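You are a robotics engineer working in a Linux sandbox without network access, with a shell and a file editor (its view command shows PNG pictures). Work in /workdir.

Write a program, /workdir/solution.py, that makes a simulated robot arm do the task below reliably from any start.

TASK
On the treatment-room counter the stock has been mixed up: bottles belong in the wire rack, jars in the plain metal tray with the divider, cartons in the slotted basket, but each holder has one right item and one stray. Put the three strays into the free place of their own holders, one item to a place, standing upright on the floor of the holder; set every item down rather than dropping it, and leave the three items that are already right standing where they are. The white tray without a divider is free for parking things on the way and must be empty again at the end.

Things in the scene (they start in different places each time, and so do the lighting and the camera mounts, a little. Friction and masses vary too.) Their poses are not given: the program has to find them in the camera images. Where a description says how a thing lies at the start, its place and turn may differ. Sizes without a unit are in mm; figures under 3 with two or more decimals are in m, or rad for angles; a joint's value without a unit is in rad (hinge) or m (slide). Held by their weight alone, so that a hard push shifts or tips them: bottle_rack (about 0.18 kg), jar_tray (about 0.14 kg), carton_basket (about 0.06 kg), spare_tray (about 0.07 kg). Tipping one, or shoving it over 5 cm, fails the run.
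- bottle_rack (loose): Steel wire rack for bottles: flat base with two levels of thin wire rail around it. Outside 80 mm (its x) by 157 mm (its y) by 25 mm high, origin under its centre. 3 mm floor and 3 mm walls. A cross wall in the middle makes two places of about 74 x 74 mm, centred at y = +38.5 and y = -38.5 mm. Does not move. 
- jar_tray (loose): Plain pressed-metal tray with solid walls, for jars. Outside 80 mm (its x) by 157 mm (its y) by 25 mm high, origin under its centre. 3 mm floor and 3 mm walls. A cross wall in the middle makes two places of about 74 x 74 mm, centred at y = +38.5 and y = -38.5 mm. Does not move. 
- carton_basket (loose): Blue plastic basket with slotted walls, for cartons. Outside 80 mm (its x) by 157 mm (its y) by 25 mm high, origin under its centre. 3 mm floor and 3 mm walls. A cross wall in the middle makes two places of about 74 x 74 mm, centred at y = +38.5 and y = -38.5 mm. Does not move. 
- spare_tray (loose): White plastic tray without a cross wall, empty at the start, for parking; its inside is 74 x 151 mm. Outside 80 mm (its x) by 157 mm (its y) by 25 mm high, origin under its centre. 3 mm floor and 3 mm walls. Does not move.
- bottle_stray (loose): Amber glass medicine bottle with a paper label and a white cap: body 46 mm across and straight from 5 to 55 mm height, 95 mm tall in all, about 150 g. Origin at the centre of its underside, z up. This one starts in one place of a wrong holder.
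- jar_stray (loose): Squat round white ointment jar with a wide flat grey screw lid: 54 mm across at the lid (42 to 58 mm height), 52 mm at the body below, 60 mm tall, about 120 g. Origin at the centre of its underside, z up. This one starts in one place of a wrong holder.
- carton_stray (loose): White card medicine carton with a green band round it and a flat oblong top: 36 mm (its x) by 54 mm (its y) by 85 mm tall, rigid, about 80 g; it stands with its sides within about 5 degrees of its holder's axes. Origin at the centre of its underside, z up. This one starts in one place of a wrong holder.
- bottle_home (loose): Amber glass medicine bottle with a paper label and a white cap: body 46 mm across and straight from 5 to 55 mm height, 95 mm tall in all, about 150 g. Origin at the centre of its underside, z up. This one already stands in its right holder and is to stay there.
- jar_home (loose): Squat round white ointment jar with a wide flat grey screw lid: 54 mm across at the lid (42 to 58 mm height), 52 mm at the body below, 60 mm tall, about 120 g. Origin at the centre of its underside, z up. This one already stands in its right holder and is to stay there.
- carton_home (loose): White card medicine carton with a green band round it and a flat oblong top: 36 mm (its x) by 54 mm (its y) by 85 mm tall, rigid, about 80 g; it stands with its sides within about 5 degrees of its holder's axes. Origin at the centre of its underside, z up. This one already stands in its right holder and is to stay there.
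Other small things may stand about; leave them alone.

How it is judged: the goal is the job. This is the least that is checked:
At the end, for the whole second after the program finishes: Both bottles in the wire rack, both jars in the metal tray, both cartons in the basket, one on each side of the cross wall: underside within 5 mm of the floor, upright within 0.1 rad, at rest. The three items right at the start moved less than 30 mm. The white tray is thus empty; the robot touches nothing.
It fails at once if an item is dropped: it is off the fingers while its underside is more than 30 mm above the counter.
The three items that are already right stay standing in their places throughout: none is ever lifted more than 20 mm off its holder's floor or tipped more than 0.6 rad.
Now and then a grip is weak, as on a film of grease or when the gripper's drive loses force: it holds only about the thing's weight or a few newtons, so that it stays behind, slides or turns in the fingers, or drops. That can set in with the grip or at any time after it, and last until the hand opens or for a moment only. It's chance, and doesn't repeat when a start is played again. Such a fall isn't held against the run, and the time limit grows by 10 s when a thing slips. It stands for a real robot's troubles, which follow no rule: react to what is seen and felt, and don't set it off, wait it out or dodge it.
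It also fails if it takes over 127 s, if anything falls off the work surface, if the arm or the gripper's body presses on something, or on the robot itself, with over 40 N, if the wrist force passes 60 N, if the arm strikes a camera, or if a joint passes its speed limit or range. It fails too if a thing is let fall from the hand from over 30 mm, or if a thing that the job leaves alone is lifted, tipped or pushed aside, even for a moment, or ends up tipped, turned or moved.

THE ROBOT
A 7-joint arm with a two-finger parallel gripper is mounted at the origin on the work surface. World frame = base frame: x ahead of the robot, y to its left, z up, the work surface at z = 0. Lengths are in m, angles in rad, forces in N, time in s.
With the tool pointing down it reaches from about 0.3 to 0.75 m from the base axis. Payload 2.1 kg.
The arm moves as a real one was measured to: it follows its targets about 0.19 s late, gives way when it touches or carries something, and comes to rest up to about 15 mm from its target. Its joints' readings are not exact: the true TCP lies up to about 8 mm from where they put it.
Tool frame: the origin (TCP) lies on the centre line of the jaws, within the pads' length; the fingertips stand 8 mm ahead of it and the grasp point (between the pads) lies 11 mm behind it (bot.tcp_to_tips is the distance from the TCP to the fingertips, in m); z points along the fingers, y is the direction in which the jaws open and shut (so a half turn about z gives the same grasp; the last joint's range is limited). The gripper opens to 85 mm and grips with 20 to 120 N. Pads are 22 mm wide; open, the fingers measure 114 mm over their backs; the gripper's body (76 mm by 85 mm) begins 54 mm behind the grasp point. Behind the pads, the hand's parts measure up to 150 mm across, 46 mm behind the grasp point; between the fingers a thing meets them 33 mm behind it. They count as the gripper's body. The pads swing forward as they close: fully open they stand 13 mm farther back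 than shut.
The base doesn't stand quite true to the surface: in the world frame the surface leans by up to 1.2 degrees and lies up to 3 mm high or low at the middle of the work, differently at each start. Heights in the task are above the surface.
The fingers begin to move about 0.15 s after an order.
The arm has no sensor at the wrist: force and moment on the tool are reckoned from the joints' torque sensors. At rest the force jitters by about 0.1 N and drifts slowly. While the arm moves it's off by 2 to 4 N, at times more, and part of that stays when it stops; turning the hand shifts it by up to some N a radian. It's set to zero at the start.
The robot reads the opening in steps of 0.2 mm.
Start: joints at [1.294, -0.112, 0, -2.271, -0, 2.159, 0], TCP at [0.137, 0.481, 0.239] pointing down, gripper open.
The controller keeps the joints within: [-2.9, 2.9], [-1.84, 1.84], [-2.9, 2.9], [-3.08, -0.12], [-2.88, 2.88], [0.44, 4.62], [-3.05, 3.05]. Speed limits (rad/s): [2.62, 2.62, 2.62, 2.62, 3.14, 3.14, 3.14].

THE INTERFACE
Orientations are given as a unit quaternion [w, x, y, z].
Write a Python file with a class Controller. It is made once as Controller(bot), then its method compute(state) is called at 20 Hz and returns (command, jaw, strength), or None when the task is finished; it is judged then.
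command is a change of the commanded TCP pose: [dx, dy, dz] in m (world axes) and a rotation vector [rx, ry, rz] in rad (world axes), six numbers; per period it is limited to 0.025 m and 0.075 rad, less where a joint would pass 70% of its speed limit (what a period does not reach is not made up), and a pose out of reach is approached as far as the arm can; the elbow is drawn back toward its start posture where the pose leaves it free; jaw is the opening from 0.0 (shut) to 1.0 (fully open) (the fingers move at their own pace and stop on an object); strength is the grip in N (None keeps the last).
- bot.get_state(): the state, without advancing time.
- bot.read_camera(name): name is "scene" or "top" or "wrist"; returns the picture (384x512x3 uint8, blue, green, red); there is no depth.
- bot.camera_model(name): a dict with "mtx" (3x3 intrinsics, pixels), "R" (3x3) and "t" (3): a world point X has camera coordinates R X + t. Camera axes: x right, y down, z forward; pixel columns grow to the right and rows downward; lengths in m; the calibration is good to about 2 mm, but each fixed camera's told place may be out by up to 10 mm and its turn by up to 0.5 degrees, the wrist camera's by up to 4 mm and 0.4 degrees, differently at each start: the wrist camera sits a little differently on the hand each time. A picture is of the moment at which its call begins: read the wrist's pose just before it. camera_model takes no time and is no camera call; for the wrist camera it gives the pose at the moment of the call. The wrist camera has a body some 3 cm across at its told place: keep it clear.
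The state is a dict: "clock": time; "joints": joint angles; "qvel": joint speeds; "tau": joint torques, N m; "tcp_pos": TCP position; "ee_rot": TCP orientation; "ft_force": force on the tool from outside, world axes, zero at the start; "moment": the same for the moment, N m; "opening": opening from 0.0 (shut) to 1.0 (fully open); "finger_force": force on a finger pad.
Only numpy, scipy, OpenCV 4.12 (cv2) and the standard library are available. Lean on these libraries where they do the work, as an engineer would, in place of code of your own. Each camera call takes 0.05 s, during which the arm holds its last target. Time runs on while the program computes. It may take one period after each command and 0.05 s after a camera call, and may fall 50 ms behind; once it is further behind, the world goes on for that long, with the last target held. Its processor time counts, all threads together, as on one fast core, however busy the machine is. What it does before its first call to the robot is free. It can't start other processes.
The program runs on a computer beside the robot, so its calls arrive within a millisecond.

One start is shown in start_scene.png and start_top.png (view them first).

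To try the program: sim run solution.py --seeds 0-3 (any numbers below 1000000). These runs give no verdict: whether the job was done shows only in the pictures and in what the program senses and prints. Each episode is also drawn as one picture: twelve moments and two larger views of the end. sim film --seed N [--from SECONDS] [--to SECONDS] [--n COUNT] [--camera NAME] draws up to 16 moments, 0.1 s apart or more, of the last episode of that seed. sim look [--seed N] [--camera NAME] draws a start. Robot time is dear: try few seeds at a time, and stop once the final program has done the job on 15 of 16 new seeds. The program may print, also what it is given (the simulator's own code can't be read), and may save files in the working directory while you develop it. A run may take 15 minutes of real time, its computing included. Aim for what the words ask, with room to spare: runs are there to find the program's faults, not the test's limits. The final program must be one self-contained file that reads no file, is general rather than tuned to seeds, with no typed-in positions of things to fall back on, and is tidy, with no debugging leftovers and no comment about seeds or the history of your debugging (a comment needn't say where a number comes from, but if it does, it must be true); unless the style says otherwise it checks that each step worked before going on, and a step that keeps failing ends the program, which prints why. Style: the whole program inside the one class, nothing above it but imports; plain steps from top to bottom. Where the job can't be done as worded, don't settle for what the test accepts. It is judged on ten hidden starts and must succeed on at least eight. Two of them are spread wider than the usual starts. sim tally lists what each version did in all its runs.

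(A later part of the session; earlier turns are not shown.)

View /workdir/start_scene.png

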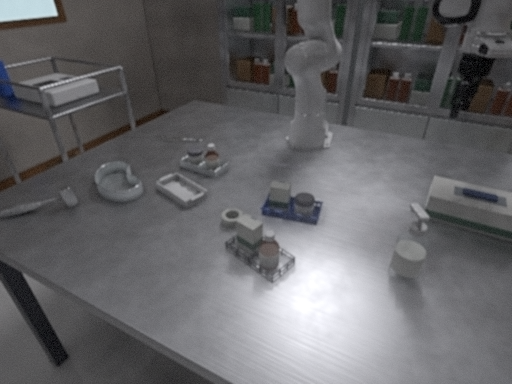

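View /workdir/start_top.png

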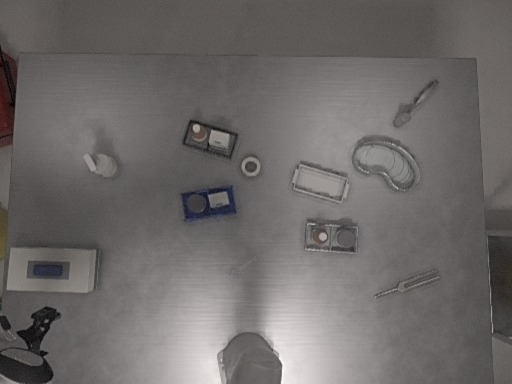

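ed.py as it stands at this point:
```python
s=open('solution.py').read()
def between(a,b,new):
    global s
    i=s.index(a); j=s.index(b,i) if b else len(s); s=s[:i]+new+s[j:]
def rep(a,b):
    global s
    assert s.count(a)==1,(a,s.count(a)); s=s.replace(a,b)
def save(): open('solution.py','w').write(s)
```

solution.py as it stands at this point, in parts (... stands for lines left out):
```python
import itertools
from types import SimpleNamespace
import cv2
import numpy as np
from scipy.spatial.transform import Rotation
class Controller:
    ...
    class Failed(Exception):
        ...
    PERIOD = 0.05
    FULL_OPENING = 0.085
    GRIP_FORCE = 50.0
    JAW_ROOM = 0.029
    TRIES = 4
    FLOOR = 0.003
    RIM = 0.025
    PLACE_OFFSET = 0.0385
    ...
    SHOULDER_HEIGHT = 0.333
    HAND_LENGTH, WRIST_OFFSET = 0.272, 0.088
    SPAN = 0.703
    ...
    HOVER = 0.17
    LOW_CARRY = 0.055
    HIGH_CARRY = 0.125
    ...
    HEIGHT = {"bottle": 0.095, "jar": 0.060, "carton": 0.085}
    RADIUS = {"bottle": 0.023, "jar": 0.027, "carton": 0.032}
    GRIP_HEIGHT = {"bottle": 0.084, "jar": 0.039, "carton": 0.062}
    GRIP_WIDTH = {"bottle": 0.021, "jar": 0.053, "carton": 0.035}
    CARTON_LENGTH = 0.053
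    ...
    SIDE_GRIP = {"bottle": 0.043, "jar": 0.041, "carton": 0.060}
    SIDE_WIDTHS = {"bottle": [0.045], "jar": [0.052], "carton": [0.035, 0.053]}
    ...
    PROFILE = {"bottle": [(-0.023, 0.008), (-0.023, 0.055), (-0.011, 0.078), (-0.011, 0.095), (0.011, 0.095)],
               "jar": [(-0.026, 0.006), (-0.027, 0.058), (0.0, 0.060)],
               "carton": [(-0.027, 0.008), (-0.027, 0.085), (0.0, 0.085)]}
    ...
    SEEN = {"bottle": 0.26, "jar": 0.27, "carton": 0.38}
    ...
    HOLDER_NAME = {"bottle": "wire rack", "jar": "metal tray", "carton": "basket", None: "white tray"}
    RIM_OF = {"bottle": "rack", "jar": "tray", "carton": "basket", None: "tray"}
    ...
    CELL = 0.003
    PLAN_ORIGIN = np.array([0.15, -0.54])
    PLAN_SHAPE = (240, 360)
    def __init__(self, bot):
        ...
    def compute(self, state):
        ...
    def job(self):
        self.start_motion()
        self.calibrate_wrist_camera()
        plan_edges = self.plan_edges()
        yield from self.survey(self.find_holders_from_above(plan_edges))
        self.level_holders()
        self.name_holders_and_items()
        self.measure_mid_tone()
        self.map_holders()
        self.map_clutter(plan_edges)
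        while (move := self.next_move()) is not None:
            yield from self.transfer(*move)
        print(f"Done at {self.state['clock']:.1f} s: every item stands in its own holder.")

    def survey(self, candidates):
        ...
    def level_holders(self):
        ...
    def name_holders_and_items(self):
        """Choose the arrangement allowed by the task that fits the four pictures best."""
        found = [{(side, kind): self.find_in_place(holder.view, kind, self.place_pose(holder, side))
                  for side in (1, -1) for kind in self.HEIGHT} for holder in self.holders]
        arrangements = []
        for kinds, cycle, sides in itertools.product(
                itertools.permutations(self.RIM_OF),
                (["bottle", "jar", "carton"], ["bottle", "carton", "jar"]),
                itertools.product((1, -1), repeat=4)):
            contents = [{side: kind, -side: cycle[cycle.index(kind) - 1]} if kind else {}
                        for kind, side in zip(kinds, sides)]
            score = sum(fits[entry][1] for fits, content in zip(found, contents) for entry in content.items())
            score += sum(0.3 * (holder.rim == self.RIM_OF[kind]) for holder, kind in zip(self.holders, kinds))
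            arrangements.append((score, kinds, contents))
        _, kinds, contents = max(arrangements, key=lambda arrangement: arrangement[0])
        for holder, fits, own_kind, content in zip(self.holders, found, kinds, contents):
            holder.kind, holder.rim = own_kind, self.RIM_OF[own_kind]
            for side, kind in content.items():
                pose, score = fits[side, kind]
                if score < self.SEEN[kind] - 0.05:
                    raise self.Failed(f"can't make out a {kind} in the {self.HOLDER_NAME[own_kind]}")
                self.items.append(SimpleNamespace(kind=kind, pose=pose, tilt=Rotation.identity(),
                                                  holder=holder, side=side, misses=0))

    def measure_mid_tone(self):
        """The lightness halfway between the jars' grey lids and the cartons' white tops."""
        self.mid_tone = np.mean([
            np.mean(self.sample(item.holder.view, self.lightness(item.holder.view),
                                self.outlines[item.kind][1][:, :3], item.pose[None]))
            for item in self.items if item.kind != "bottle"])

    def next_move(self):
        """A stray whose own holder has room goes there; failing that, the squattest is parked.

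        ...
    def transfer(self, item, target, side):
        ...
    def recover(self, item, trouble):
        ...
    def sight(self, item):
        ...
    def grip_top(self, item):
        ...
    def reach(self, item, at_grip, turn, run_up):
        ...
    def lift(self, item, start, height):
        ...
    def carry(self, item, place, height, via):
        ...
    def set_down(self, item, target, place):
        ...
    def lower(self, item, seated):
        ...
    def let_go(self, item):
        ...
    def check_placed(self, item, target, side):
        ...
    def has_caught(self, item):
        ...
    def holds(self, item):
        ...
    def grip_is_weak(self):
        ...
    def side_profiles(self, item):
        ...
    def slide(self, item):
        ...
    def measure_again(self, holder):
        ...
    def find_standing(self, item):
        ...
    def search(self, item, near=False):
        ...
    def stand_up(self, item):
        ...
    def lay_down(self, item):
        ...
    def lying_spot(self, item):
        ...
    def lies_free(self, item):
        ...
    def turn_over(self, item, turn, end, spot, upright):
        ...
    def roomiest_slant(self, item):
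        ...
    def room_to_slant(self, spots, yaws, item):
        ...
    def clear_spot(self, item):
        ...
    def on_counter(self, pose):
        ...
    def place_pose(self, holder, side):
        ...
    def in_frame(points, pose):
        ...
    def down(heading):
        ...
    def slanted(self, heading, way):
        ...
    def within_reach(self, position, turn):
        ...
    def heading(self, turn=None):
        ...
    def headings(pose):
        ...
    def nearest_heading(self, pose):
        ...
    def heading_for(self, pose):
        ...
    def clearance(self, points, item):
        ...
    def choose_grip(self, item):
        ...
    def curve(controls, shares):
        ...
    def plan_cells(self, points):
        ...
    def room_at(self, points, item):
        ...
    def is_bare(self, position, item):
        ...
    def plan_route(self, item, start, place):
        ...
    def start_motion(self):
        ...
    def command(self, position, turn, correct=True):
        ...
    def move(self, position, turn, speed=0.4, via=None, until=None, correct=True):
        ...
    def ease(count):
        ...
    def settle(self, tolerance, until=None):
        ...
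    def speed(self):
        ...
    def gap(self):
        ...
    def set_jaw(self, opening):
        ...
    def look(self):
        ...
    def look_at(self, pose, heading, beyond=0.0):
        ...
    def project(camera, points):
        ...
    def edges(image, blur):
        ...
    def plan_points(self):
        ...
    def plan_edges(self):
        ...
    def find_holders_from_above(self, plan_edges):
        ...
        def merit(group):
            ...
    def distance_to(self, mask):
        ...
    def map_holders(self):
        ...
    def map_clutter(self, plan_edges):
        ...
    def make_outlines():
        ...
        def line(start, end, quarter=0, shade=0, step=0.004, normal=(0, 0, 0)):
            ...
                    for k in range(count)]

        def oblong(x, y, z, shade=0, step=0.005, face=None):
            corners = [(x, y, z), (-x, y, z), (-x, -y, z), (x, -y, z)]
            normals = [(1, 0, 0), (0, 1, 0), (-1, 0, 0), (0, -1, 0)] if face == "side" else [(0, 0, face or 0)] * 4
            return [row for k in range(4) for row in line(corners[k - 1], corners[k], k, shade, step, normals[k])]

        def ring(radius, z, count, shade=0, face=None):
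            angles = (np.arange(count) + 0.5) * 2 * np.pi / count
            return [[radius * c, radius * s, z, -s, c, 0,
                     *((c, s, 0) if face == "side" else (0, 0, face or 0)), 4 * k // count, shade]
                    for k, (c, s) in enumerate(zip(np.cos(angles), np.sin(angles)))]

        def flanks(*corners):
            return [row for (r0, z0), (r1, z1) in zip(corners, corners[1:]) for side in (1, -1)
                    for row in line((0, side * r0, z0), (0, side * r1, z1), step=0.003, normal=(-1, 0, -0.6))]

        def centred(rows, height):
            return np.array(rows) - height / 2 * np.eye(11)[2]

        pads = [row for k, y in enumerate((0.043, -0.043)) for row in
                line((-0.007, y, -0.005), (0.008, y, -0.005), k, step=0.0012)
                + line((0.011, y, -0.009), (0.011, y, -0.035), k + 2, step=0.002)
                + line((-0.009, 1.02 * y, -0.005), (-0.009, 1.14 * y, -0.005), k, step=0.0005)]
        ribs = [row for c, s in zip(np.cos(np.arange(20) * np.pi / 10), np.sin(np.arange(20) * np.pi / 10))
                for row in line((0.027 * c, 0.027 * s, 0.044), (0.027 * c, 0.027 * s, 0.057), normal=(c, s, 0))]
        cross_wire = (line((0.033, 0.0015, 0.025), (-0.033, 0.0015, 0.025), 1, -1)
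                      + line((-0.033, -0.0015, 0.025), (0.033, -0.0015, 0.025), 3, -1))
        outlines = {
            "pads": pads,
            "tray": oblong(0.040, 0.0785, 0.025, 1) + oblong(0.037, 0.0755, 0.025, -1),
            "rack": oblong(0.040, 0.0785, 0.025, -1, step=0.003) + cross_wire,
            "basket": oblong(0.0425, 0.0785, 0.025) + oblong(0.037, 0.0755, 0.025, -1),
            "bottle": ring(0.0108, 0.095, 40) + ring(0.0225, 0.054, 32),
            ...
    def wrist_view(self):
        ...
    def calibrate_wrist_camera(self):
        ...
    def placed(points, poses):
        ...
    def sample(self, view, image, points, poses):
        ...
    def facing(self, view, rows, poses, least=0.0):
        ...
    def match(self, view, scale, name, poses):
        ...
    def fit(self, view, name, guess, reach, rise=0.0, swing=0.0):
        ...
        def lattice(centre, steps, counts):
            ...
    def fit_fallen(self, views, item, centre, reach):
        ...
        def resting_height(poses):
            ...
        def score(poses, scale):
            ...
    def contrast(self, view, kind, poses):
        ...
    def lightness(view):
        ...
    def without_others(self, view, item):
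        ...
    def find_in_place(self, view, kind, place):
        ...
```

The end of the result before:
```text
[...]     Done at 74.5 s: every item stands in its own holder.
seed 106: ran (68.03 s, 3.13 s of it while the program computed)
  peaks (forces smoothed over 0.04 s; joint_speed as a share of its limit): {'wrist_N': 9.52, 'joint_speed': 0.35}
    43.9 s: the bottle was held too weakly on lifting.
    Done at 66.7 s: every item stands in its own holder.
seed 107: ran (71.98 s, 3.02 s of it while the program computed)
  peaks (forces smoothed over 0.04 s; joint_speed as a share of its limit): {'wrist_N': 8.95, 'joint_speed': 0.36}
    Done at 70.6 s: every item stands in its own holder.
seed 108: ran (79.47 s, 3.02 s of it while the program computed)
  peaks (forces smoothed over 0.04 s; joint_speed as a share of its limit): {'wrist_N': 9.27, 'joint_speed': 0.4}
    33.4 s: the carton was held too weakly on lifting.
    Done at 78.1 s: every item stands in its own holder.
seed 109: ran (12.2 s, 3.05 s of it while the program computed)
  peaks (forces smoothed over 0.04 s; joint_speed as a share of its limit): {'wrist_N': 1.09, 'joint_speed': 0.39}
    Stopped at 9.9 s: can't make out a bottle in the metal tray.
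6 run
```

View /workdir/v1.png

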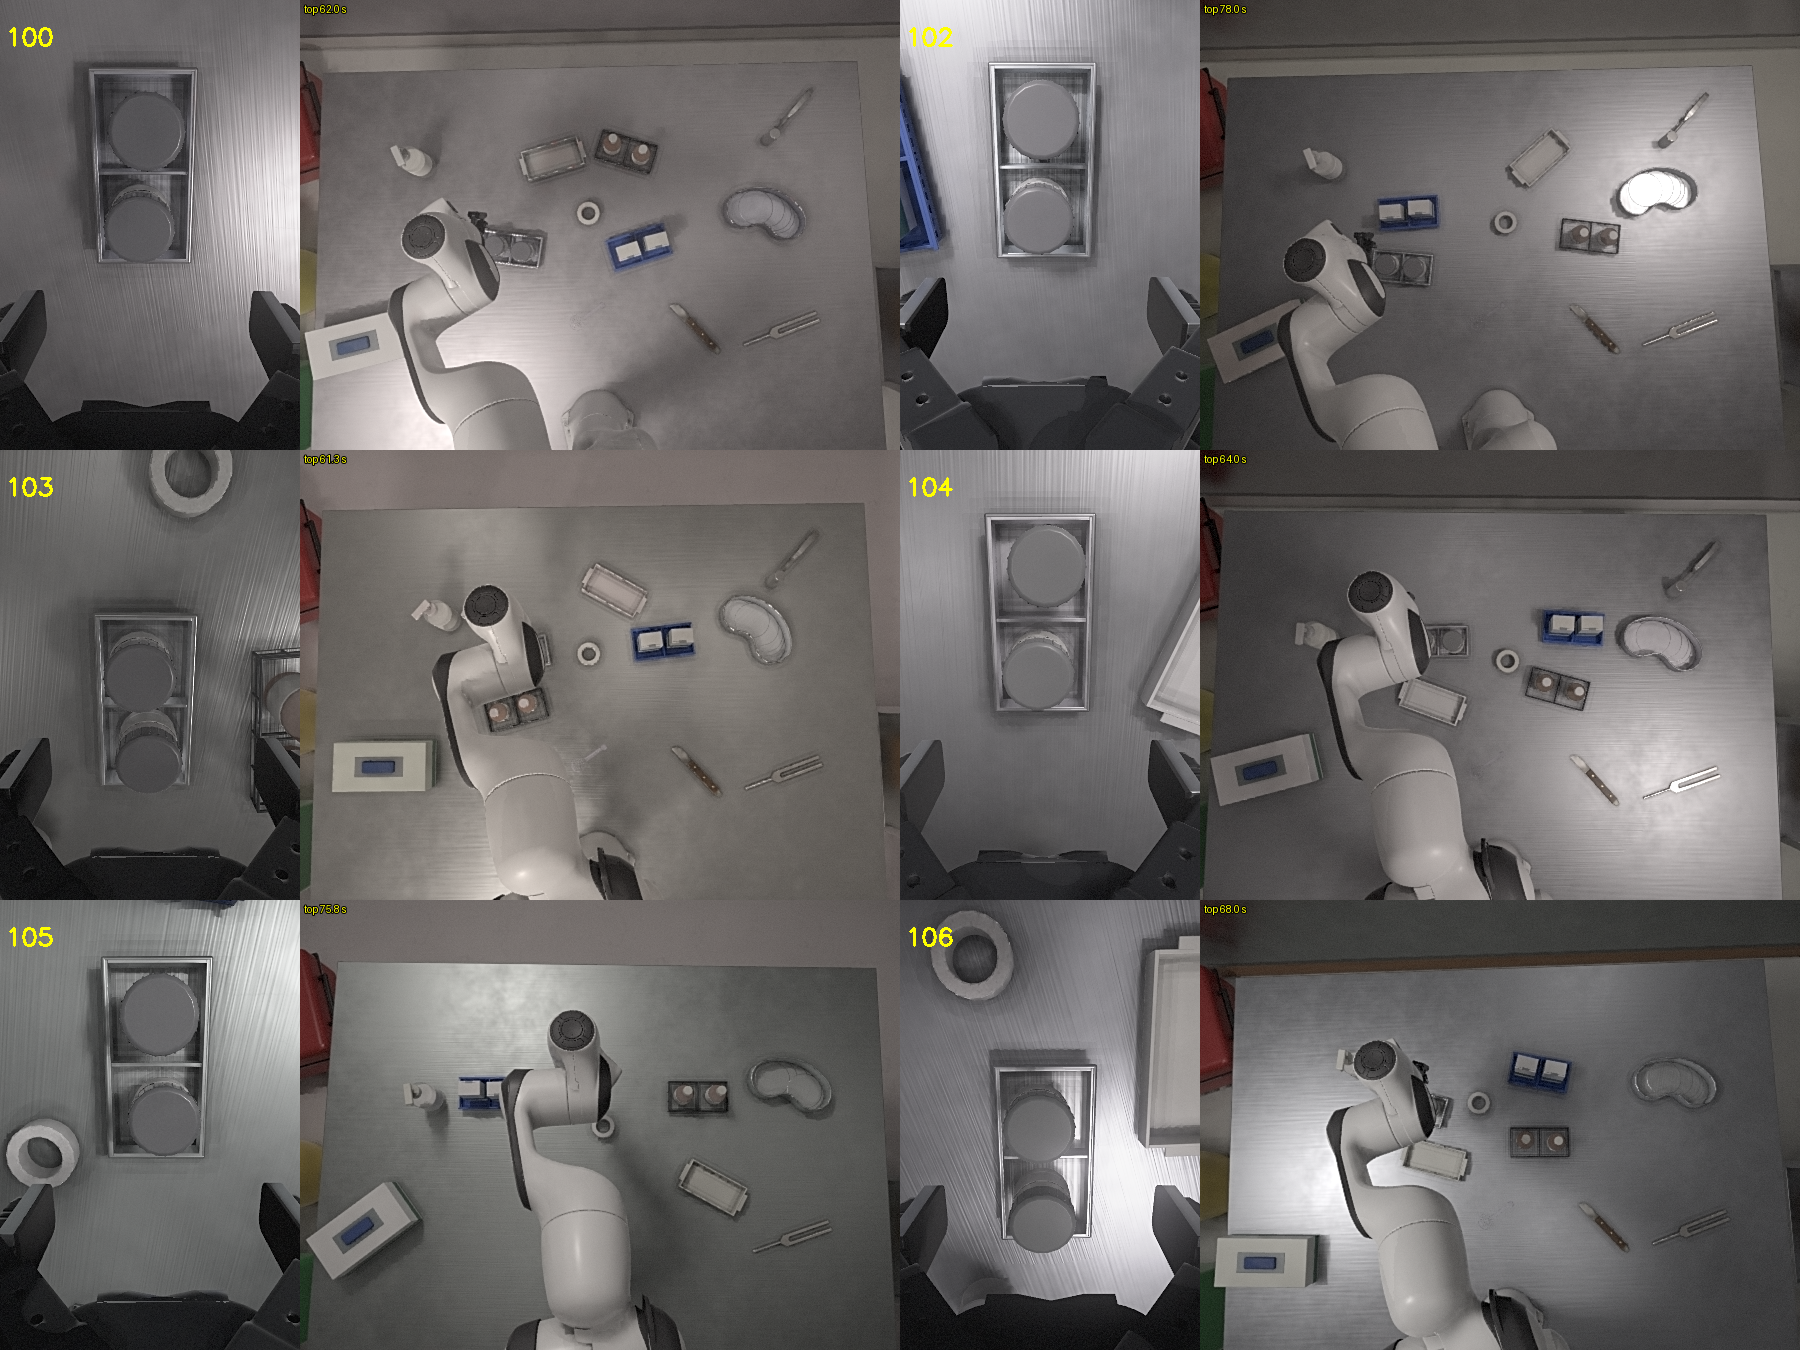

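```bash
cd /workdir; cat v4.py wrap.txt > dev.py; sim run dev.py --seeds 109 | cut -c1-220; f=$(ls -t data/r_* | head -1); python3 - <<E
import pickle,cv2,numpy as np
pics,log=pickle.load(open('$f','rb'))
ims=[p[3] for p in pics if p[0]=='top'][:1]+[p[3] for p in pics if p[0]=='wrist']
while len(ims)%3: ims.append(ims[0]*0)
cv2.imwrite('v1.png',np.vstack([np.hstack(ims[i:i+3]) for i in range(0,len(ims),3)]))
E
```

View /workdir/v1.png

```text
seed 109: ran (65.89 s, 3.09 s of it while the program computed)
  peaks (forces smoothed over 0.04 s; joint_speed as a share of its limit): {'wrist_N': 8.7, 'joint_speed': 0.42}
  printed:
    shift [ 0.5 -2.5  1.2  0. ] 0.72
    holder tray [0.6773 0.2169 0.0026 0.4209] {'tray': 0.68, 'rack': 0.49, 'basket': 0.6} 0.99
    holder basket [0.5101 0.1979 0.0074 0.016 ] {'tray': 0.32, 'rack': 0.39, 'basket': 0.54} 1.79
    holder tray [ 0.5719 -0.0948  0.0099  0.0196] {'tray': 0.61, 'rack': 0.45, 'basket': 0.59} 1.02
    holder rack [ 0.4221 -0.1357  0.0057 -0.107 ] {'tray': 0.37, 'rack': 0.58, 'basket': 0.51} 1.03
    margin [4.01 4.36] [('carton', 0.76), ('jar', 0.52), ('jar', 0.5), ('bottle', 0.22), ('bottle', 0.47), ('carton', 0.7)]
    mid 146.99129
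    sight jar [0.513 0.239 0.008 0.016] [0.1 0.7 0.  0. ] 0.53 12.9
    route True 0.61 0.17 0.17
       slide 0 0.73 0.73 51.7 52.7
       slide 0 0.05 0.05 51.7 53.4
    contact [1.3 0.7 5.2] 5.2
    placed jar [0.6 3.8 0.  0. ] 0.48 23.0
    sight carton [ 0.418 -0.17   0.011 -0.175] [-1.  -0.7  0.   3.6] 0.7 25.1
    route False 1.17 0.54 0.42
       slide 0 0.94 0.94 34.9 49.8
       slide 0 0.61 0.61 34.9 50.6
    contact [ 1.8 -0.3 -1.8] -1.8
    placed carton [  3.   -1.    0.  -15.9] 0.74 38.7
    sight bottle [ 0.571 -0.057  0.01   0.03 ] [0.3 6.4 0.  0. ] 0.47 40.9
    route False 0.69 0.2 0.19
       slide 0 0.95 0.95 20.3 48.9
       slide 0 0.88 0.88 20.3 49.7
    contact [ 2.4 -0.9  1. ] 1.0
    placed bottle [ 1.9 -2.   0.   0. ] 0.57 51.9
    sight jar [0.678 0.219 0.008 0.419] [-0.3 -1.4  0.   0. ] 0.44 54.3
    route True 0.77 0.3 0.29
       slide 0 0.9 0.9 51.7 52.6
       slide 0 0.44 0.44 51.7 53.2
    contact [2.4 0.3 3.2] 3.2
    placed jar [2.2 1.1 0.  0. ] 0.5 64.5
    Done at 64.5 s: every item stands in its own holder.
    data/r_2791468.pkl
seed 109 drawn, picture: /workdir/pics/film_53_109.png
1 run
```

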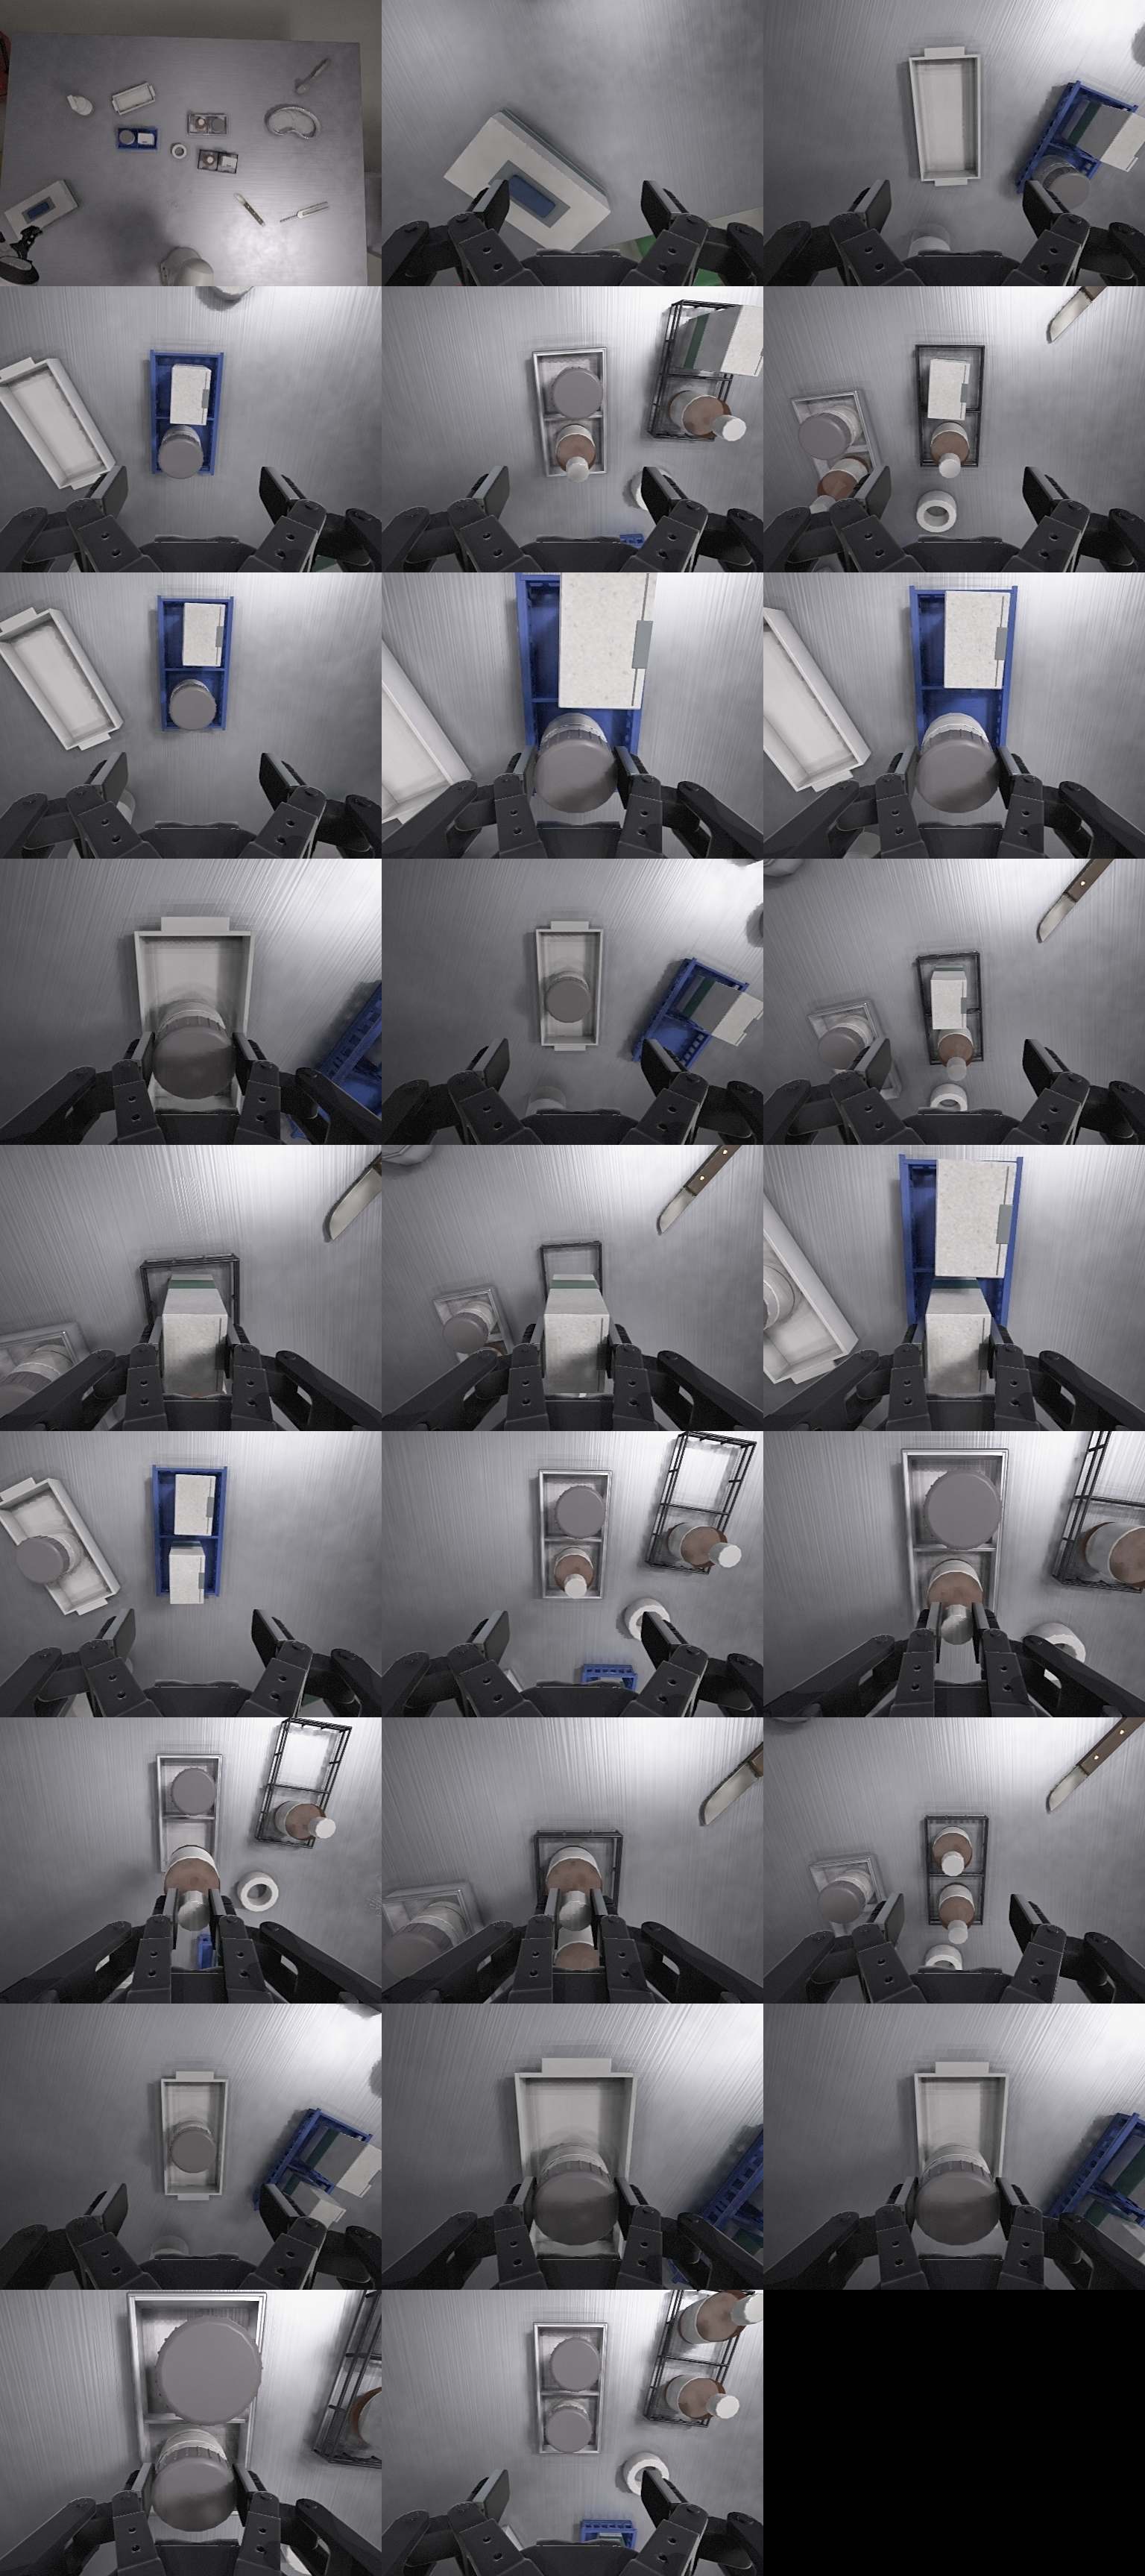

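```bash
cd /workdir; cat > o10.py <<'E'
import pickle,cv2,numpy as np
from solution import Controller
class B:
    def camera_model(s,n): return s.cam
    def get_state(s): return s.st
    def read_camera(s,n): return s.im
pics,log=pickle.load(open('data/r_2791468.pkl','rb')); b=B(); c=Controller(b); W=[p for p in pics if p[0]=='wrist']
n,b.st,b.cam,b.im=W[0]; c.calibrate_wrist_camera(); row=[]
for k in (3,15):
    n,b.st,b.cam,b.im=W[k]; v=c.wrist_view()
    for g,r in (([.571,-.0563,.0105,0],.014),([.571,-.057,.0105,0],.002),([.571,-.057,.006,0],.002),([.571,-.057,.015,0],.002)):
        p,s=c.fit(v,'bottle',np.array(g),r); print(k,p,s,c.match(v,'fine','bottle',p[None]),c.match(v,'coarse','bottle',p[None]))
        big=cv2.resize(v['image'],None,fx=4,fy=4,interpolation=cv2.INTER_CUBIC)
        for q in c.project(v,c.placed(c.outlines['bottle'][0][:,:3],p[None])[0]): cv2.circle(big,tuple(int(round(x)) for x in q*4+1.5),1,(0,0,255),-1)
        u=c.project(v,p[:3]+[0,0,.06])*4; row.append(cv2.getRectSubPix(big,(380,460),(float(u[0]),float(u[1]))))
cv2.imwrite('v1.png',np.vstack([np.hstack(row[:4]),np.hstack(row[4:])]))
E
OMP_NUM_THREADS=1 python3 o10.py
```

View /workdir/v1.png

```text
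3 [ 0.57086006 -0.063348    0.0105      0.        ] 0.21134023 (array([0.30148506], dtype=float32), array([0.00103256], dtype=float32)) (array([0.27367502], dtype=float32), array([0.00451344], dtype=float32))
3 [ 0.57029412 -0.05678322  0.0105      0.        ] 0.2359241 (array([0.259956], dtype=float32), array([0.1798486], dtype=float32)) (array([0.16976154], dtype=float32), array([0.05022216], dtype=float32))
3 [ 0.56962356 -0.05461644  0.006       0.        ] 0.24685104 (array([0.26842576], dtype=float32), array([0.19648725], dtype=float32)) (array([0.15139043], dtype=float32), array([0.01487346], dtype=float32))
3 [ 0.570608 -0.059392  0.015     0.      ] 0.22821815 (array([0.25237834], dtype=float32), array([0.17183627], dtype=float32)) (array([0.17820396], dtype=float32), array([0.10404741], dtype=float32))
15 [ 0.57084206 -0.05686     0.0105      0.        ] 0.46294427 (array([0.47509733], dtype=float32), array([0.4345805], dtype=float32)) (array([0.4334122], dtype=float32), array([0.3756102], dtype=float32))
15 [ 0.57084206 -0.05691768  0.0105      0.        ] 0.46287286 (array([0.4748877], dtype=float32), array([0.43484285], dtype=float32)) (array([0.43476647], dtype=float32), array([0.380898], dtype=float32))
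15 [ 0.57052232 -0.05529788  0.006       0.        ] 0.45294014 (array([0.4665325], dtype=float32), array([0.42119467], dtype=float32)) (array([0.43883824], dtype=float32), array([0.35875872], dtype=float32))
15 [ 0.57076    -0.05846934  0.015       0.        ] 0.4495462 (array([0.46231714], dtype=float32), array([0.4197563], dtype=float32)) (array([0.44654068], dtype=float32), array([0.40775102], dtype=float32))
```

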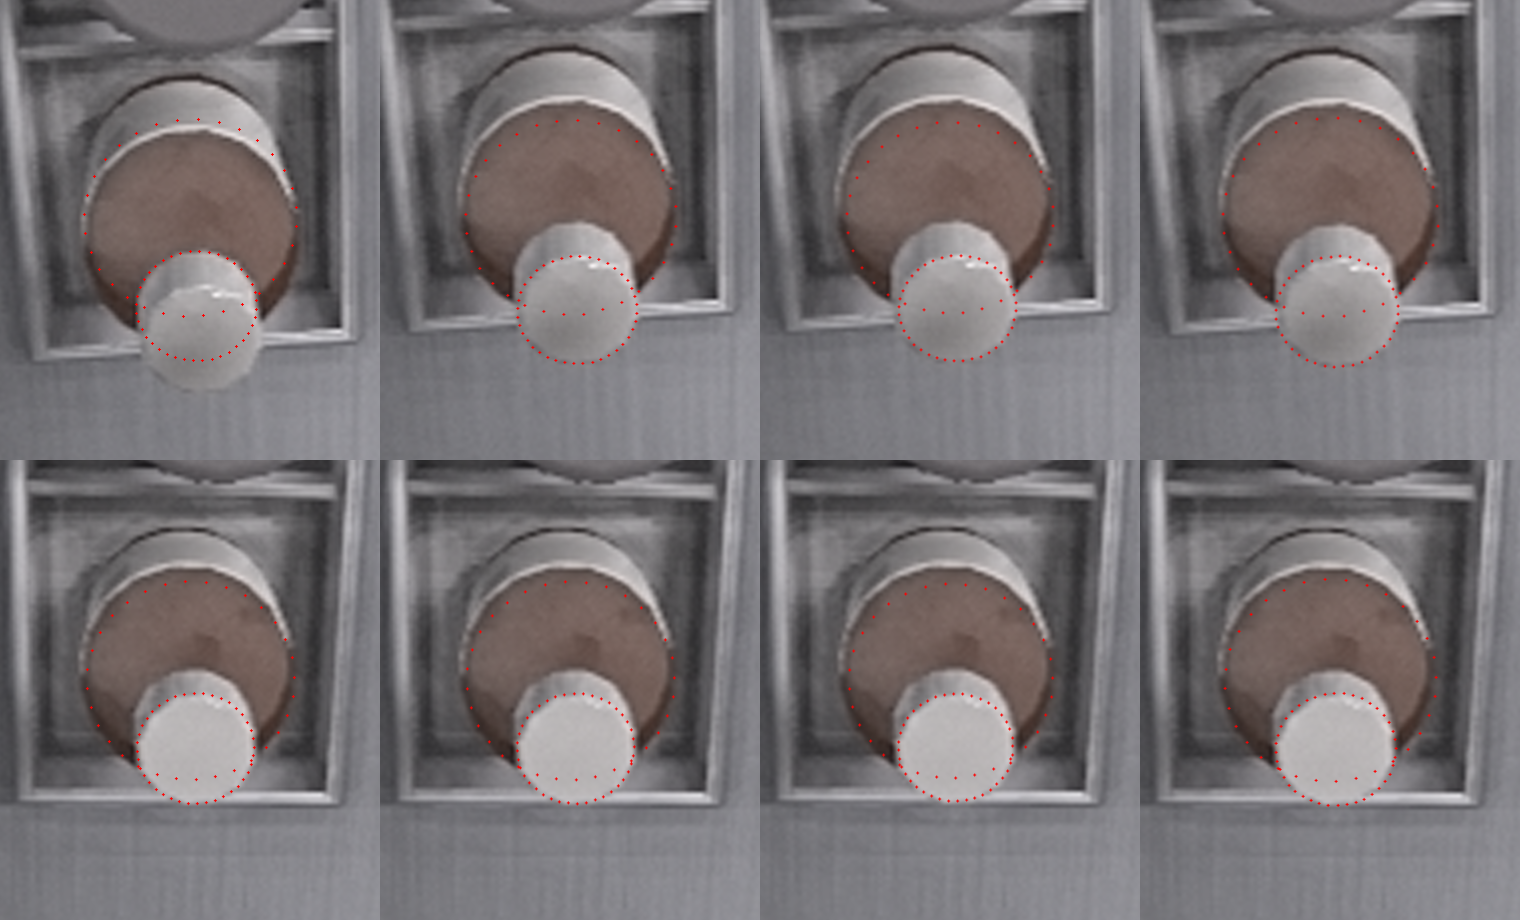

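```bash
cd /workdir; cp solution.py v5.py; cat > e.py <<'E'
from ed import *
rep('''"bottle": ring(0.0108, 0.095, 40) + ring(0.0225, 0.054, 32),''','''"bottle": (ring(0.0108, 0.095, 40) + ring(0.011, 0.079, 24, 1, "side")
                       + ring(0.0225, 0.054, 32, face="far") + ring(0.023, 0.0455, 32, -1, "side")),''')
between('''        def ring(''','''        def flanks''','''        def ring(radius, z, count, shade=0, face=None):
            angles = (np.arange(count) + 0.5) * 2 * np.pi / count
            return [[radius * c, radius * s, z, -s, c, 0,
                     *{"side": (c, s, 0), "far": (-c, -s, 0)}.get(face, (0, 0, face or 0)), 4 * k // count, shade]
                    for k, (c, s) in enumerate(zip(np.cos(angles), np.sin(angles)))]

''')
save()
E
python3 e.py; cat > o11.py <<'E'
import pickle,glob,cv2,numpy as np,sys
from multiprocessing import Pool
import solution,v5
from types import SimpleNamespace as N
class B:
    def camera_model(s,n): return s.cam
    def get_state(s): return s.st
    def read_camera(s,n): return s.im
def run(f):
    pics,log=pickle.load(open(f,'rb')); W=[p for p in pics if p[0]=='wrist']; T=[p for p in pics if p[0]=='top']
    b=B(); c=solution.Controller(b); o=v5.Controller(b)
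    n,b.st,b.cam,b.im=W[0]; c.calibrate_wrist_camera(); n,b.st,b.cam,b.im=T[0]; cand=c.find_holders_from_above(c.plan_edges()); it=iter(W[1:])
    def look_at(*a,**k):
        n,b.st,b.cam,b.im=next(it); return c.wrist_view()
        yield
    c.look_at=look_at
    try: list(c.survey(cand)); c.level_holders(); c.name_holders_and_items()
    except Exception as e: return f+' '+repr(e)
    out=[]; false=[]
    for i in c.items:
        pl=c.place_pose(i.holder,i.side); (p,s),(q,t)=(k.find_in_place(i.holder.view,'bottle',pl) for k in (c,o))
        if i.kind=='bottle':
            out.append('%.2f>%.2f d%.1f'%(t,s,1000*np.linalg.norm(p-q)))
            for w in W[5:]:
                if np.linalg.norm(w[1]['tcp_pos'][:2]-p[:2])<.008 and w[1]['finger_force']<1 and w[1]['tcp_pos'][2]>.15:
                    n,b.st,b.cam,b.im=w; v=c.wrist_view(); (p2,s),(q2,t)=(k.fit(v,'bottle',p,.012) for k in (c,o))
                    out.append('[%.2f>%.2f d%.1f]'%(t,s,1000*np.linalg.norm(p2-q2))); break
        else: false.append((t,s))
    return f[7:14]+' false %.2f>%.2f '%tuple(np.max(false,0))+' '.join(out)
if __name__=='__main__':
    for r in Pool(4).map(run,sorted(glob.glob('data/r_2[4567]?????.pkl'))): print(r)
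E
OMP_NUM_THREADS=1 python3 o11.py
```

```text
data/r_2473743.pkl AttributeError("'Controller' object has no attribute 'turn'")
data/r_2474548.pkl AttributeError("'Controller' object has no attribute 'turn'")
data/r_2477665.pkl AttributeError("'Controller' object has no attribute 'turn'")
data/r_2478724.pkl AttributeError("'Controller' object has no attribute 'turn'")
data/r_2482501.pkl AttributeError("'Controller' object has no attribute 'turn'")
data/r_2483086.pkl AttributeError("'Controller' object has no attribute 'turn'")
data/r_2485493.pkl AttributeError("'Controller' object has no attribute 'turn'")
data/r_2490289.pkl AttributeError("'Controller' object has no attribute 'turn'")
data/r_2532875.pkl AttributeError("'Controller' object has no attribute 'turn'")
data/r_2533042.pkl AttributeError("'Controller' object has no attribute 'turn'")
data/r_2535931.pkl AttributeError("'Controller' object has no attribute 'turn'")
data/r_2536341.pkl AttributeError("'Controller' object has no attribute 'turn'")
data/r_2561389.pkl AttributeError("'Controller' object has no attribute 'turn'")
data/r_2561794.pkl AttributeError("'Controller' object has no attribute 'turn'")
data/r_2562350.pkl AttributeError("'Controller' object has no attribute 'turn'")
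data/r_2594548.pkl AttributeError("'Controller' object has no attribute 'turn'")
data/r_2607446.pkl AttributeError("'Controller' object has no attribute 'turn'")
data/r_2617608.pkl AttributeError("'Controller' object has no attribute 'turn'")
data/r_2647584.pkl AttributeError("'Controller' object has no attribute 'turn'")
data/r_2657963.pkl AttributeError("'Controller' object has no attribute 'turn'")
data/r_2672502.pkl AttributeError("'Controller' object has no attribute 'turn'")
data/r_2673051.pkl AttributeError("'Controller' object has no attribute 'turn'")
data/r_2673588.pkl AttributeError("'Controller' object has no attribute 'turn'")
data/r_2674538.pkl AttributeError("'Controller' object has no attribute 'turn'")
data/r_2683080.pkl AttributeError("'Controller' object has no attribute 'turn'")
data/r_2688198.pkl AttributeError("'Controller' object has no attribute 'turn'")
data/r_2688384.pkl AttributeError("'Controller' object has no attribute 'turn'")
data/r_2721447.pkl AttributeError("'Controller' object has no attribute 'turn'")
data/r_2723333.pkl AttributeError("'Controller' object has no attribute 'turn'")
data/r_2725664.pkl AttributeError("'Controller' object has no attribute 'turn'")
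data/r_2746952.pkl AttributeError("'Controller' object has no attribute 'turn'")
data/r_2747927.pkl AttributeError("'Controller' object has no attribute 'turn'")
data/r_2749927.pkl AttributeError("'Controller' object has no attribute 'turn'")
data/r_2750289.pkl AttributeError("'Controller' object has no attribute 'turn'")
data/r_2791468.pkl AttributeError("'Controller' object has no attribute 'turn'")
```

```bash
cd /workdir; sed -i 's/    c.look_at=look_at/    c.look_at=look_at; c.turn=c.down(0)/' o11.py; OMP_NUM_THREADS=1 python3 o11.py
```

```text
2473743 false 0.20>0.15 0.68>0.69 d0.2 [0.56>0.60 d0.4] 0.67>0.68 d0.1
2474548 false 0.23>0.19 0.56>0.42 d1.0 [0.57>0.51 d0.7] 0.54>0.45 d1.2
2477665 false 0.24>0.17 0.48>0.47 d0.3 0.46>0.48 d0.1 [0.44>0.47 d0.1]
2478724 false 0.20>0.17 0.43>0.46 d0.3 0.45>0.50 d0.1 [0.47>0.52 d0.3]
2482501 false 0.20>0.15 0.67>0.68 d0.1 0.65>0.65 d0.0 [0.54>0.59 d0.2]
2483086 false 0.21>0.18 0.49>0.50 d0.7 0.67>0.67 d0.0 [0.19>0.11 d14.5]
2485493 false 0.16>0.14 0.64>0.64 d0.0 0.42>0.44 d0.1 [0.43>0.46 d0.5]
2490289 false 0.19>0.16 0.48>0.46 d1.4 [0.49>0.52 d0.3] 0.68>0.68 d0.0
2532875 false 0.19>0.17 0.49>0.55 d0.2 0.68>0.63 d1.0
2533042 false 0.26>0.18 0.68>0.67 d0.1 0.49>0.49 d1.3
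2535931 false 0.19>0.15 0.68>0.68 d0.0 0.49>0.49 d0.0
2536341 false 0.18>0.15 0.68>0.68 d0.0 0.43>0.34 d0.8
2561389 false 0.22>0.15 0.52>0.51 d0.4 0.64>0.64 d0.0 [0.57>0.45 d1.2]
2561794 false 0.18>0.21 0.63>0.63 d0.0 [0.48>0.49 d1.0] 0.68>0.69 d0.1
2562350 false 0.19>0.17 0.53>0.49 d0.9 0.52>0.49 d1.2 [0.47>0.51 d0.9]
2594548 false 0.19>0.17 0.34>0.37 d0.3 [0.45>0.46 d0.2] 0.62>0.60 d0.8
2607446 false 0.20>0.20 0.28>0.34 d1.1 0.67>0.69 d0.5 [0.59>0.53 d0.6]
2617608 false 0.18>0.14 0.48>0.52 d0.3 [0.23>0.13 d2.4] 0.64>0.65 d0.4
2647584 false 0.20>0.17 0.46>0.50 d0.8 0.58>0.53 d0.1
2657963 false 0.23>0.22 0.63>0.63 d0.0 0.62>0.62 d0.0
2672502 false 0.22>0.14 0.64>0.64 d0.0 [0.52>0.62 d0.1] 0.44>0.42 d1.7
2673051 false 0.28>0.19 0.43>0.40 d0.4 0.68>0.68 d0.0 [0.53>0.46 d1.6]
2673588 false 0.22>0.18 0.69>0.69 d0.1 0.63>0.64 d0.0 [0.53>0.47 d0.4]
2674538 false 0.18>0.15 0.52>0.56 d0.1 [0.53>0.56 d0.1] 0.69>0.69 d0.0
2683080 false 0.19>0.18 0.70>0.68 d0.0 0.63>0.60 d0.1
2688198 false 0.19>0.19 0.42>0.44 d0.7 0.64>0.63 d0.9
2688384 false 0.19>0.19 0.42>0.44 d0.7 [0.15>0.13 d0.3] 0.64>0.63 d0.9
2721447 false 0.18>0.15 0.51>0.55 d0.1 [0.51>0.53 d0.0] 0.69>0.69 d0.0
2723333 false 0.22>0.14 0.63>0.63 d0.0 [0.54>0.63 d0.1] 0.45>0.45 d1.6
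2725664 false 0.20>0.15 0.47>0.51 d0.3 0.65>0.67 d0.1
2746952 false 0.24>0.14 0.62>0.63 d0.0 [0.55>0.61 d0.0] 0.44>0.44 d1.6
2747927 false 0.23>0.18 0.59>0.51 d0.6 0.57>0.49 d1.4 [0.50>0.48 d2.2]
2749927 false 0.16>0.15 0.46>0.50 d0.2 0.51>0.55 d0.2 [0.59>0.61 d0.6]
2750289 false 0.16>0.15 0.46>0.50 d0.2 0.51>0.55 d0.2 [0.59>0.61 d0.6]
2791468 false 0.20>0.19 0.22>0.32 d6.5 [0.46>0.52 d0.1] 0.47>0.54 d0.4
```

```bash
cd /workdir; cat > e.py <<'E'
from ed import *
rep('''                if score < self.SEEN[kind] - 0.05:
                    raise self.Failed(f"can't make out a {kind} in the {self.HOLDER_NAME[own_kind]}")
                self.items.append(SimpleNamespace(kind=kind, pose=pose, tilt=Rotation.identity(),
                                                  holder=holder, side=side, misses=0))
''','''                self.items.append(SimpleNamespace(kind=kind, pose=pose, tilt=Rotation.identity(), holder=holder,
                                                  side=side, misses=0, faint=score < self.SEEN[kind] + 0.04))

    def confirm_faint_items(self):
        """Look again, from straight above, at any item that showed poorly in the survey."""
        for item in self.items:
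            if item.faint:
                place = self.place_pose(item.holder, item.side)
                view = yield from self.look_at(place, self.heading_for(place), beyond=0.02)
                item.pose, score = self.find_in_place(view, item.kind, place)
                if score < self.SEEN[item.kind] - 0.05:
                    raise self.Failed(f"can't make out a {item.kind} in the {self.HOLDER_NAME[item.holder.kind]}")
''')
rep('''        self.measure_mid_tone()
''','''        yield from self.confirm_faint_items()
        self.measure_mid_tone()
''')
save()
E
python3 e.py; awk 'length>120{print FNR": "$0}' solution.py
cat > o12.py <<'E'
import pickle,glob,cv2,numpy as np,sys
from multiprocessing import Pool
import solution
from o11 import B
def run(f):
    pics,log=pickle.load(open(f,'rb')); W=[p for p in pics if p[0]=='wrist']; T=[p for p in pics if p[0]=='top']
    b=B(); c=solution.Controller(b)
    n,b.st,b.cam,b.im=W[0]; c.calibrate_wrist_camera(); n,b.st,b.cam,b.im=T[0]; cand=c.find_holders_from_above(c.plan_edges()); it=iter(W[1:])
    def look_at(*a,**k):
        n,b.st,b.cam,b.im=next(it); return c.wrist_view()
        yield
    c.look_at=look_at; c.turn=c.down(0)
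    list(c.survey(cand)); hs=[round(float(c.fit(h.view,h.rim,h.pose,.002)[1]),2) for h in c.holders]; c.level_holders(); c.name_holders_and_items()
    for i in c.items: i.faint=True
    sc={k:round(float(min(c.find_in_place(i.holder.view,k,c.place_pose(i.holder,i.side))[1] for i in c.items if i.kind==k)),2) for k in c.HEIGHT}
    return f[7:14],sorted(zip(hs,[str(h.kind) for h in c.holders])),sc
if __name__=='__main__':
    for r in Pool(4).map(run,sorted(glob.glob('data/r_2[4567]?????.pkl'))): print(*r)
E
OMP_NUM_THREADS=1 python3 o12.py
```

```text
2473743 [(0.48, 'carton'), (0.56, 'bottle'), (0.63, 'jar'), (0.71, 'None')] {'bottle': 0.68, 'jar': 0.46, 'carton': 0.75}
2474548 [(0.53, 'carton'), (0.59, 'bottle'), (0.63, 'jar'), (0.68, 'None')] {'bottle': 0.42, 'jar': 0.52, 'carton': 0.84}
2477665 [(0.52, 'carton'), (0.54, 'bottle'), (0.55, 'jar'), (0.66, 'None')] {'bottle': 0.47, 'jar': 0.39, 'carton': 0.68}
2478724 [(0.49, 'carton'), (0.62, 'jar'), (0.67, 'bottle'), (0.71, 'None')] {'bottle': 0.46, 'jar': 0.49, 'carton': 0.72}
2482501 [(0.49, 'carton'), (0.57, 'bottle'), (0.57, 'jar'), (0.75, 'None')] {'bottle': 0.65, 'jar': 0.57, 'carton': 0.59}
2483086 [(0.47, 'jar'), (0.52, 'carton'), (0.56, 'bottle'), (0.71, 'None')] {'bottle': 0.5, 'jar': 0.37, 'carton': 0.78}
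2485493 [(0.52, 'carton'), (0.6, 'None'), (0.63, 'jar'), (0.66, 'bottle')] {'bottle': 0.44, 'jar': 0.44, 'carton': 0.58}
2490289 [(0.45, 'carton'), (0.55, 'bottle'), (0.64, 'jar'), (0.66, 'None')] {'bottle': 0.46, 'jar': 0.47, 'carton': 0.7}
2532875 [(0.46, 'carton'), (0.54, 'bottle'), (0.54, 'jar'), (0.6, 'None')] {'bottle': 0.55, 'jar': 0.36, 'carton': 0.63}
2533042 [(0.49, 'carton'), (0.52, 'bottle'), (0.7, 'jar'), (0.71, 'None')] {'bottle': 0.49, 'jar': 0.47, 'carton': 0.56}
2535931 [(0.5, 'bottle'), (0.51, 'carton'), (0.51, 'jar'), (0.72, 'None')] {'bottle': 0.49, 'jar': 0.46, 'carton': 0.62}
2536341 [(0.5, 'carton'), (0.62, 'bottle'), (0.67, 'None'), (0.67, 'jar')] {'bottle': 0.34, 'jar': 0.5, 'carton': 0.67}
2561389 [(0.49, 'carton'), (0.58, 'bottle'), (0.68, 'None'), (0.74, 'jar')] {'bottle': 0.51, 'jar': 0.43, 'carton': 0.69}
2561794 [(0.49, 'carton'), (0.53, 'jar'), (0.59, 'bottle'), (0.69, 'None')] {'bottle': 0.63, 'jar': 0.51, 'carton': 0.7}
2562350 [(0.52, 'carton'), (0.63, 'bottle'), (0.7, 'jar'), (0.73, 'None')] {'bottle': 0.49, 'jar': 0.48, 'carton': 0.81}
2594548 [(0.51, 'carton'), (0.58, 'bottle'), (0.66, 'None'), (0.66, 'jar')] {'bottle': 0.37, 'jar': 0.41, 'carton': 0.64}
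2607446 [(0.5, 'carton'), (0.56, 'bottle'), (0.65, 'jar'), (0.7, 'None')] {'bottle': 0.34, 'jar': 0.56, 'carton': 0.68}
2617608 [(0.47, 'carton'), (0.61, 'bottle'), (0.7, 'jar'), (0.71, 'None')] {'bottle': 0.52, 'jar': 0.54, 'carton': 0.67}
2647584 [(0.46, 'carton'), (0.49, 'bottle'), (0.56, 'jar'), (0.69, 'None')] {'bottle': 0.5, 'jar': 0.49, 'carton': 0.71}
2657963 [(0.52, 'carton'), (0.66, 'bottle'), (0.7, 'None'), (0.7, 'jar')] {'bottle': 0.62, 'jar': 0.55, 'carton': 0.78}
2672502 [(0.49, 'carton'), (0.63, 'jar'), (0.7, 'None'), (0.72, 'bottle')] {'bottle': 0.42, 'jar': 0.41, 'carton': 0.65}
2673051 [(0.48, 'carton'), (0.59, 'None'), (0.61, 'jar'), (0.74, 'bottle')] {'bottle': 0.4, 'jar': 0.52, 'carton': 0.71}
2673588 [(0.5, 'jar'), (0.53, 'carton'), (0.66, 'bottle'), (0.71, 'None')] {'bottle': 0.64, 'jar': 0.36, 'carton': 0.73}
2674538 [(0.5, 'carton'), (0.57, 'bottle'), (0.61, 'jar'), (0.7, 'None')] {'bottle': 0.56, 'jar': 0.51, 'carton': 0.7}
2683080 [(0.54, 'carton'), (0.56, 'bottle'), (0.61, 'jar'), (0.7, 'None')] {'bottle': 0.6, 'jar': 0.42, 'carton': 0.59}
2688198 [(0.54, 'jar'), (0.58, 'carton'), (0.59, 'bottle'), (0.71, 'None')] {'bottle': 0.44, 'jar': 0.37, 'carton': 0.75}
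2688384 [(0.54, 'jar'), (0.58, 'carton'), (0.59, 'bottle'), (0.71, 'None')] {'bottle': 0.44, 'jar': 0.37, 'carton': 0.75}
2721447 [(0.51, 'carton'), (0.57, 'bottle'), (0.6, 'jar'), (0.7, 'None')] {'bottle': 0.55, 'jar': 0.5, 'carton': 0.71}
2723333 [(0.49, 'carton'), (0.62, 'jar'), (0.7, 'None'), (0.7, 'bottle')] {'bottle': 0.45, 'jar': 0.41, 'carton': 0.65}
2725664 [(0.48, 'carton'), (0.6, 'bottle'), (0.7, 'jar'), (0.71, 'None')] {'bottle': 0.51, 'jar': 0.52, 'carton': 0.66}
2746952 [(0.49, 'carton'), (0.63, 'jar'), (0.7, 'None'), (0.71, 'bottle')] {'bottle': 0.44, 'jar': 0.42, 'carton': 0.65}
2747927 [(0.61, 'bottle'), (0.67, 'carton'), (0.68, 'None'), (0.7, 'jar')] {'bottle': 0.49, 'jar': 0.51, 'carton': 0.8}
2749927 [(0.48, 'carton'), (0.58, 'bottle'), (0.63, 'jar'), (0.73, 'None')] {'bottle': 0.5, 'jar': 0.54, 'carton': 0.56}
2750289 [(0.48, 'carton'), (0.58, 'bottle'), (0.63, 'jar'), (0.73, 'None')] {'bottle': 0.5, 'jar': 0.54, 'carton': 0.56}
2791468 [(0.54, 'carton'), (0.58, 'bottle'), (0.61, 'jar'), (0.68, 'None')] {'bottle': 0.32, 'jar': 0.5, 'carton': 0.7}
```

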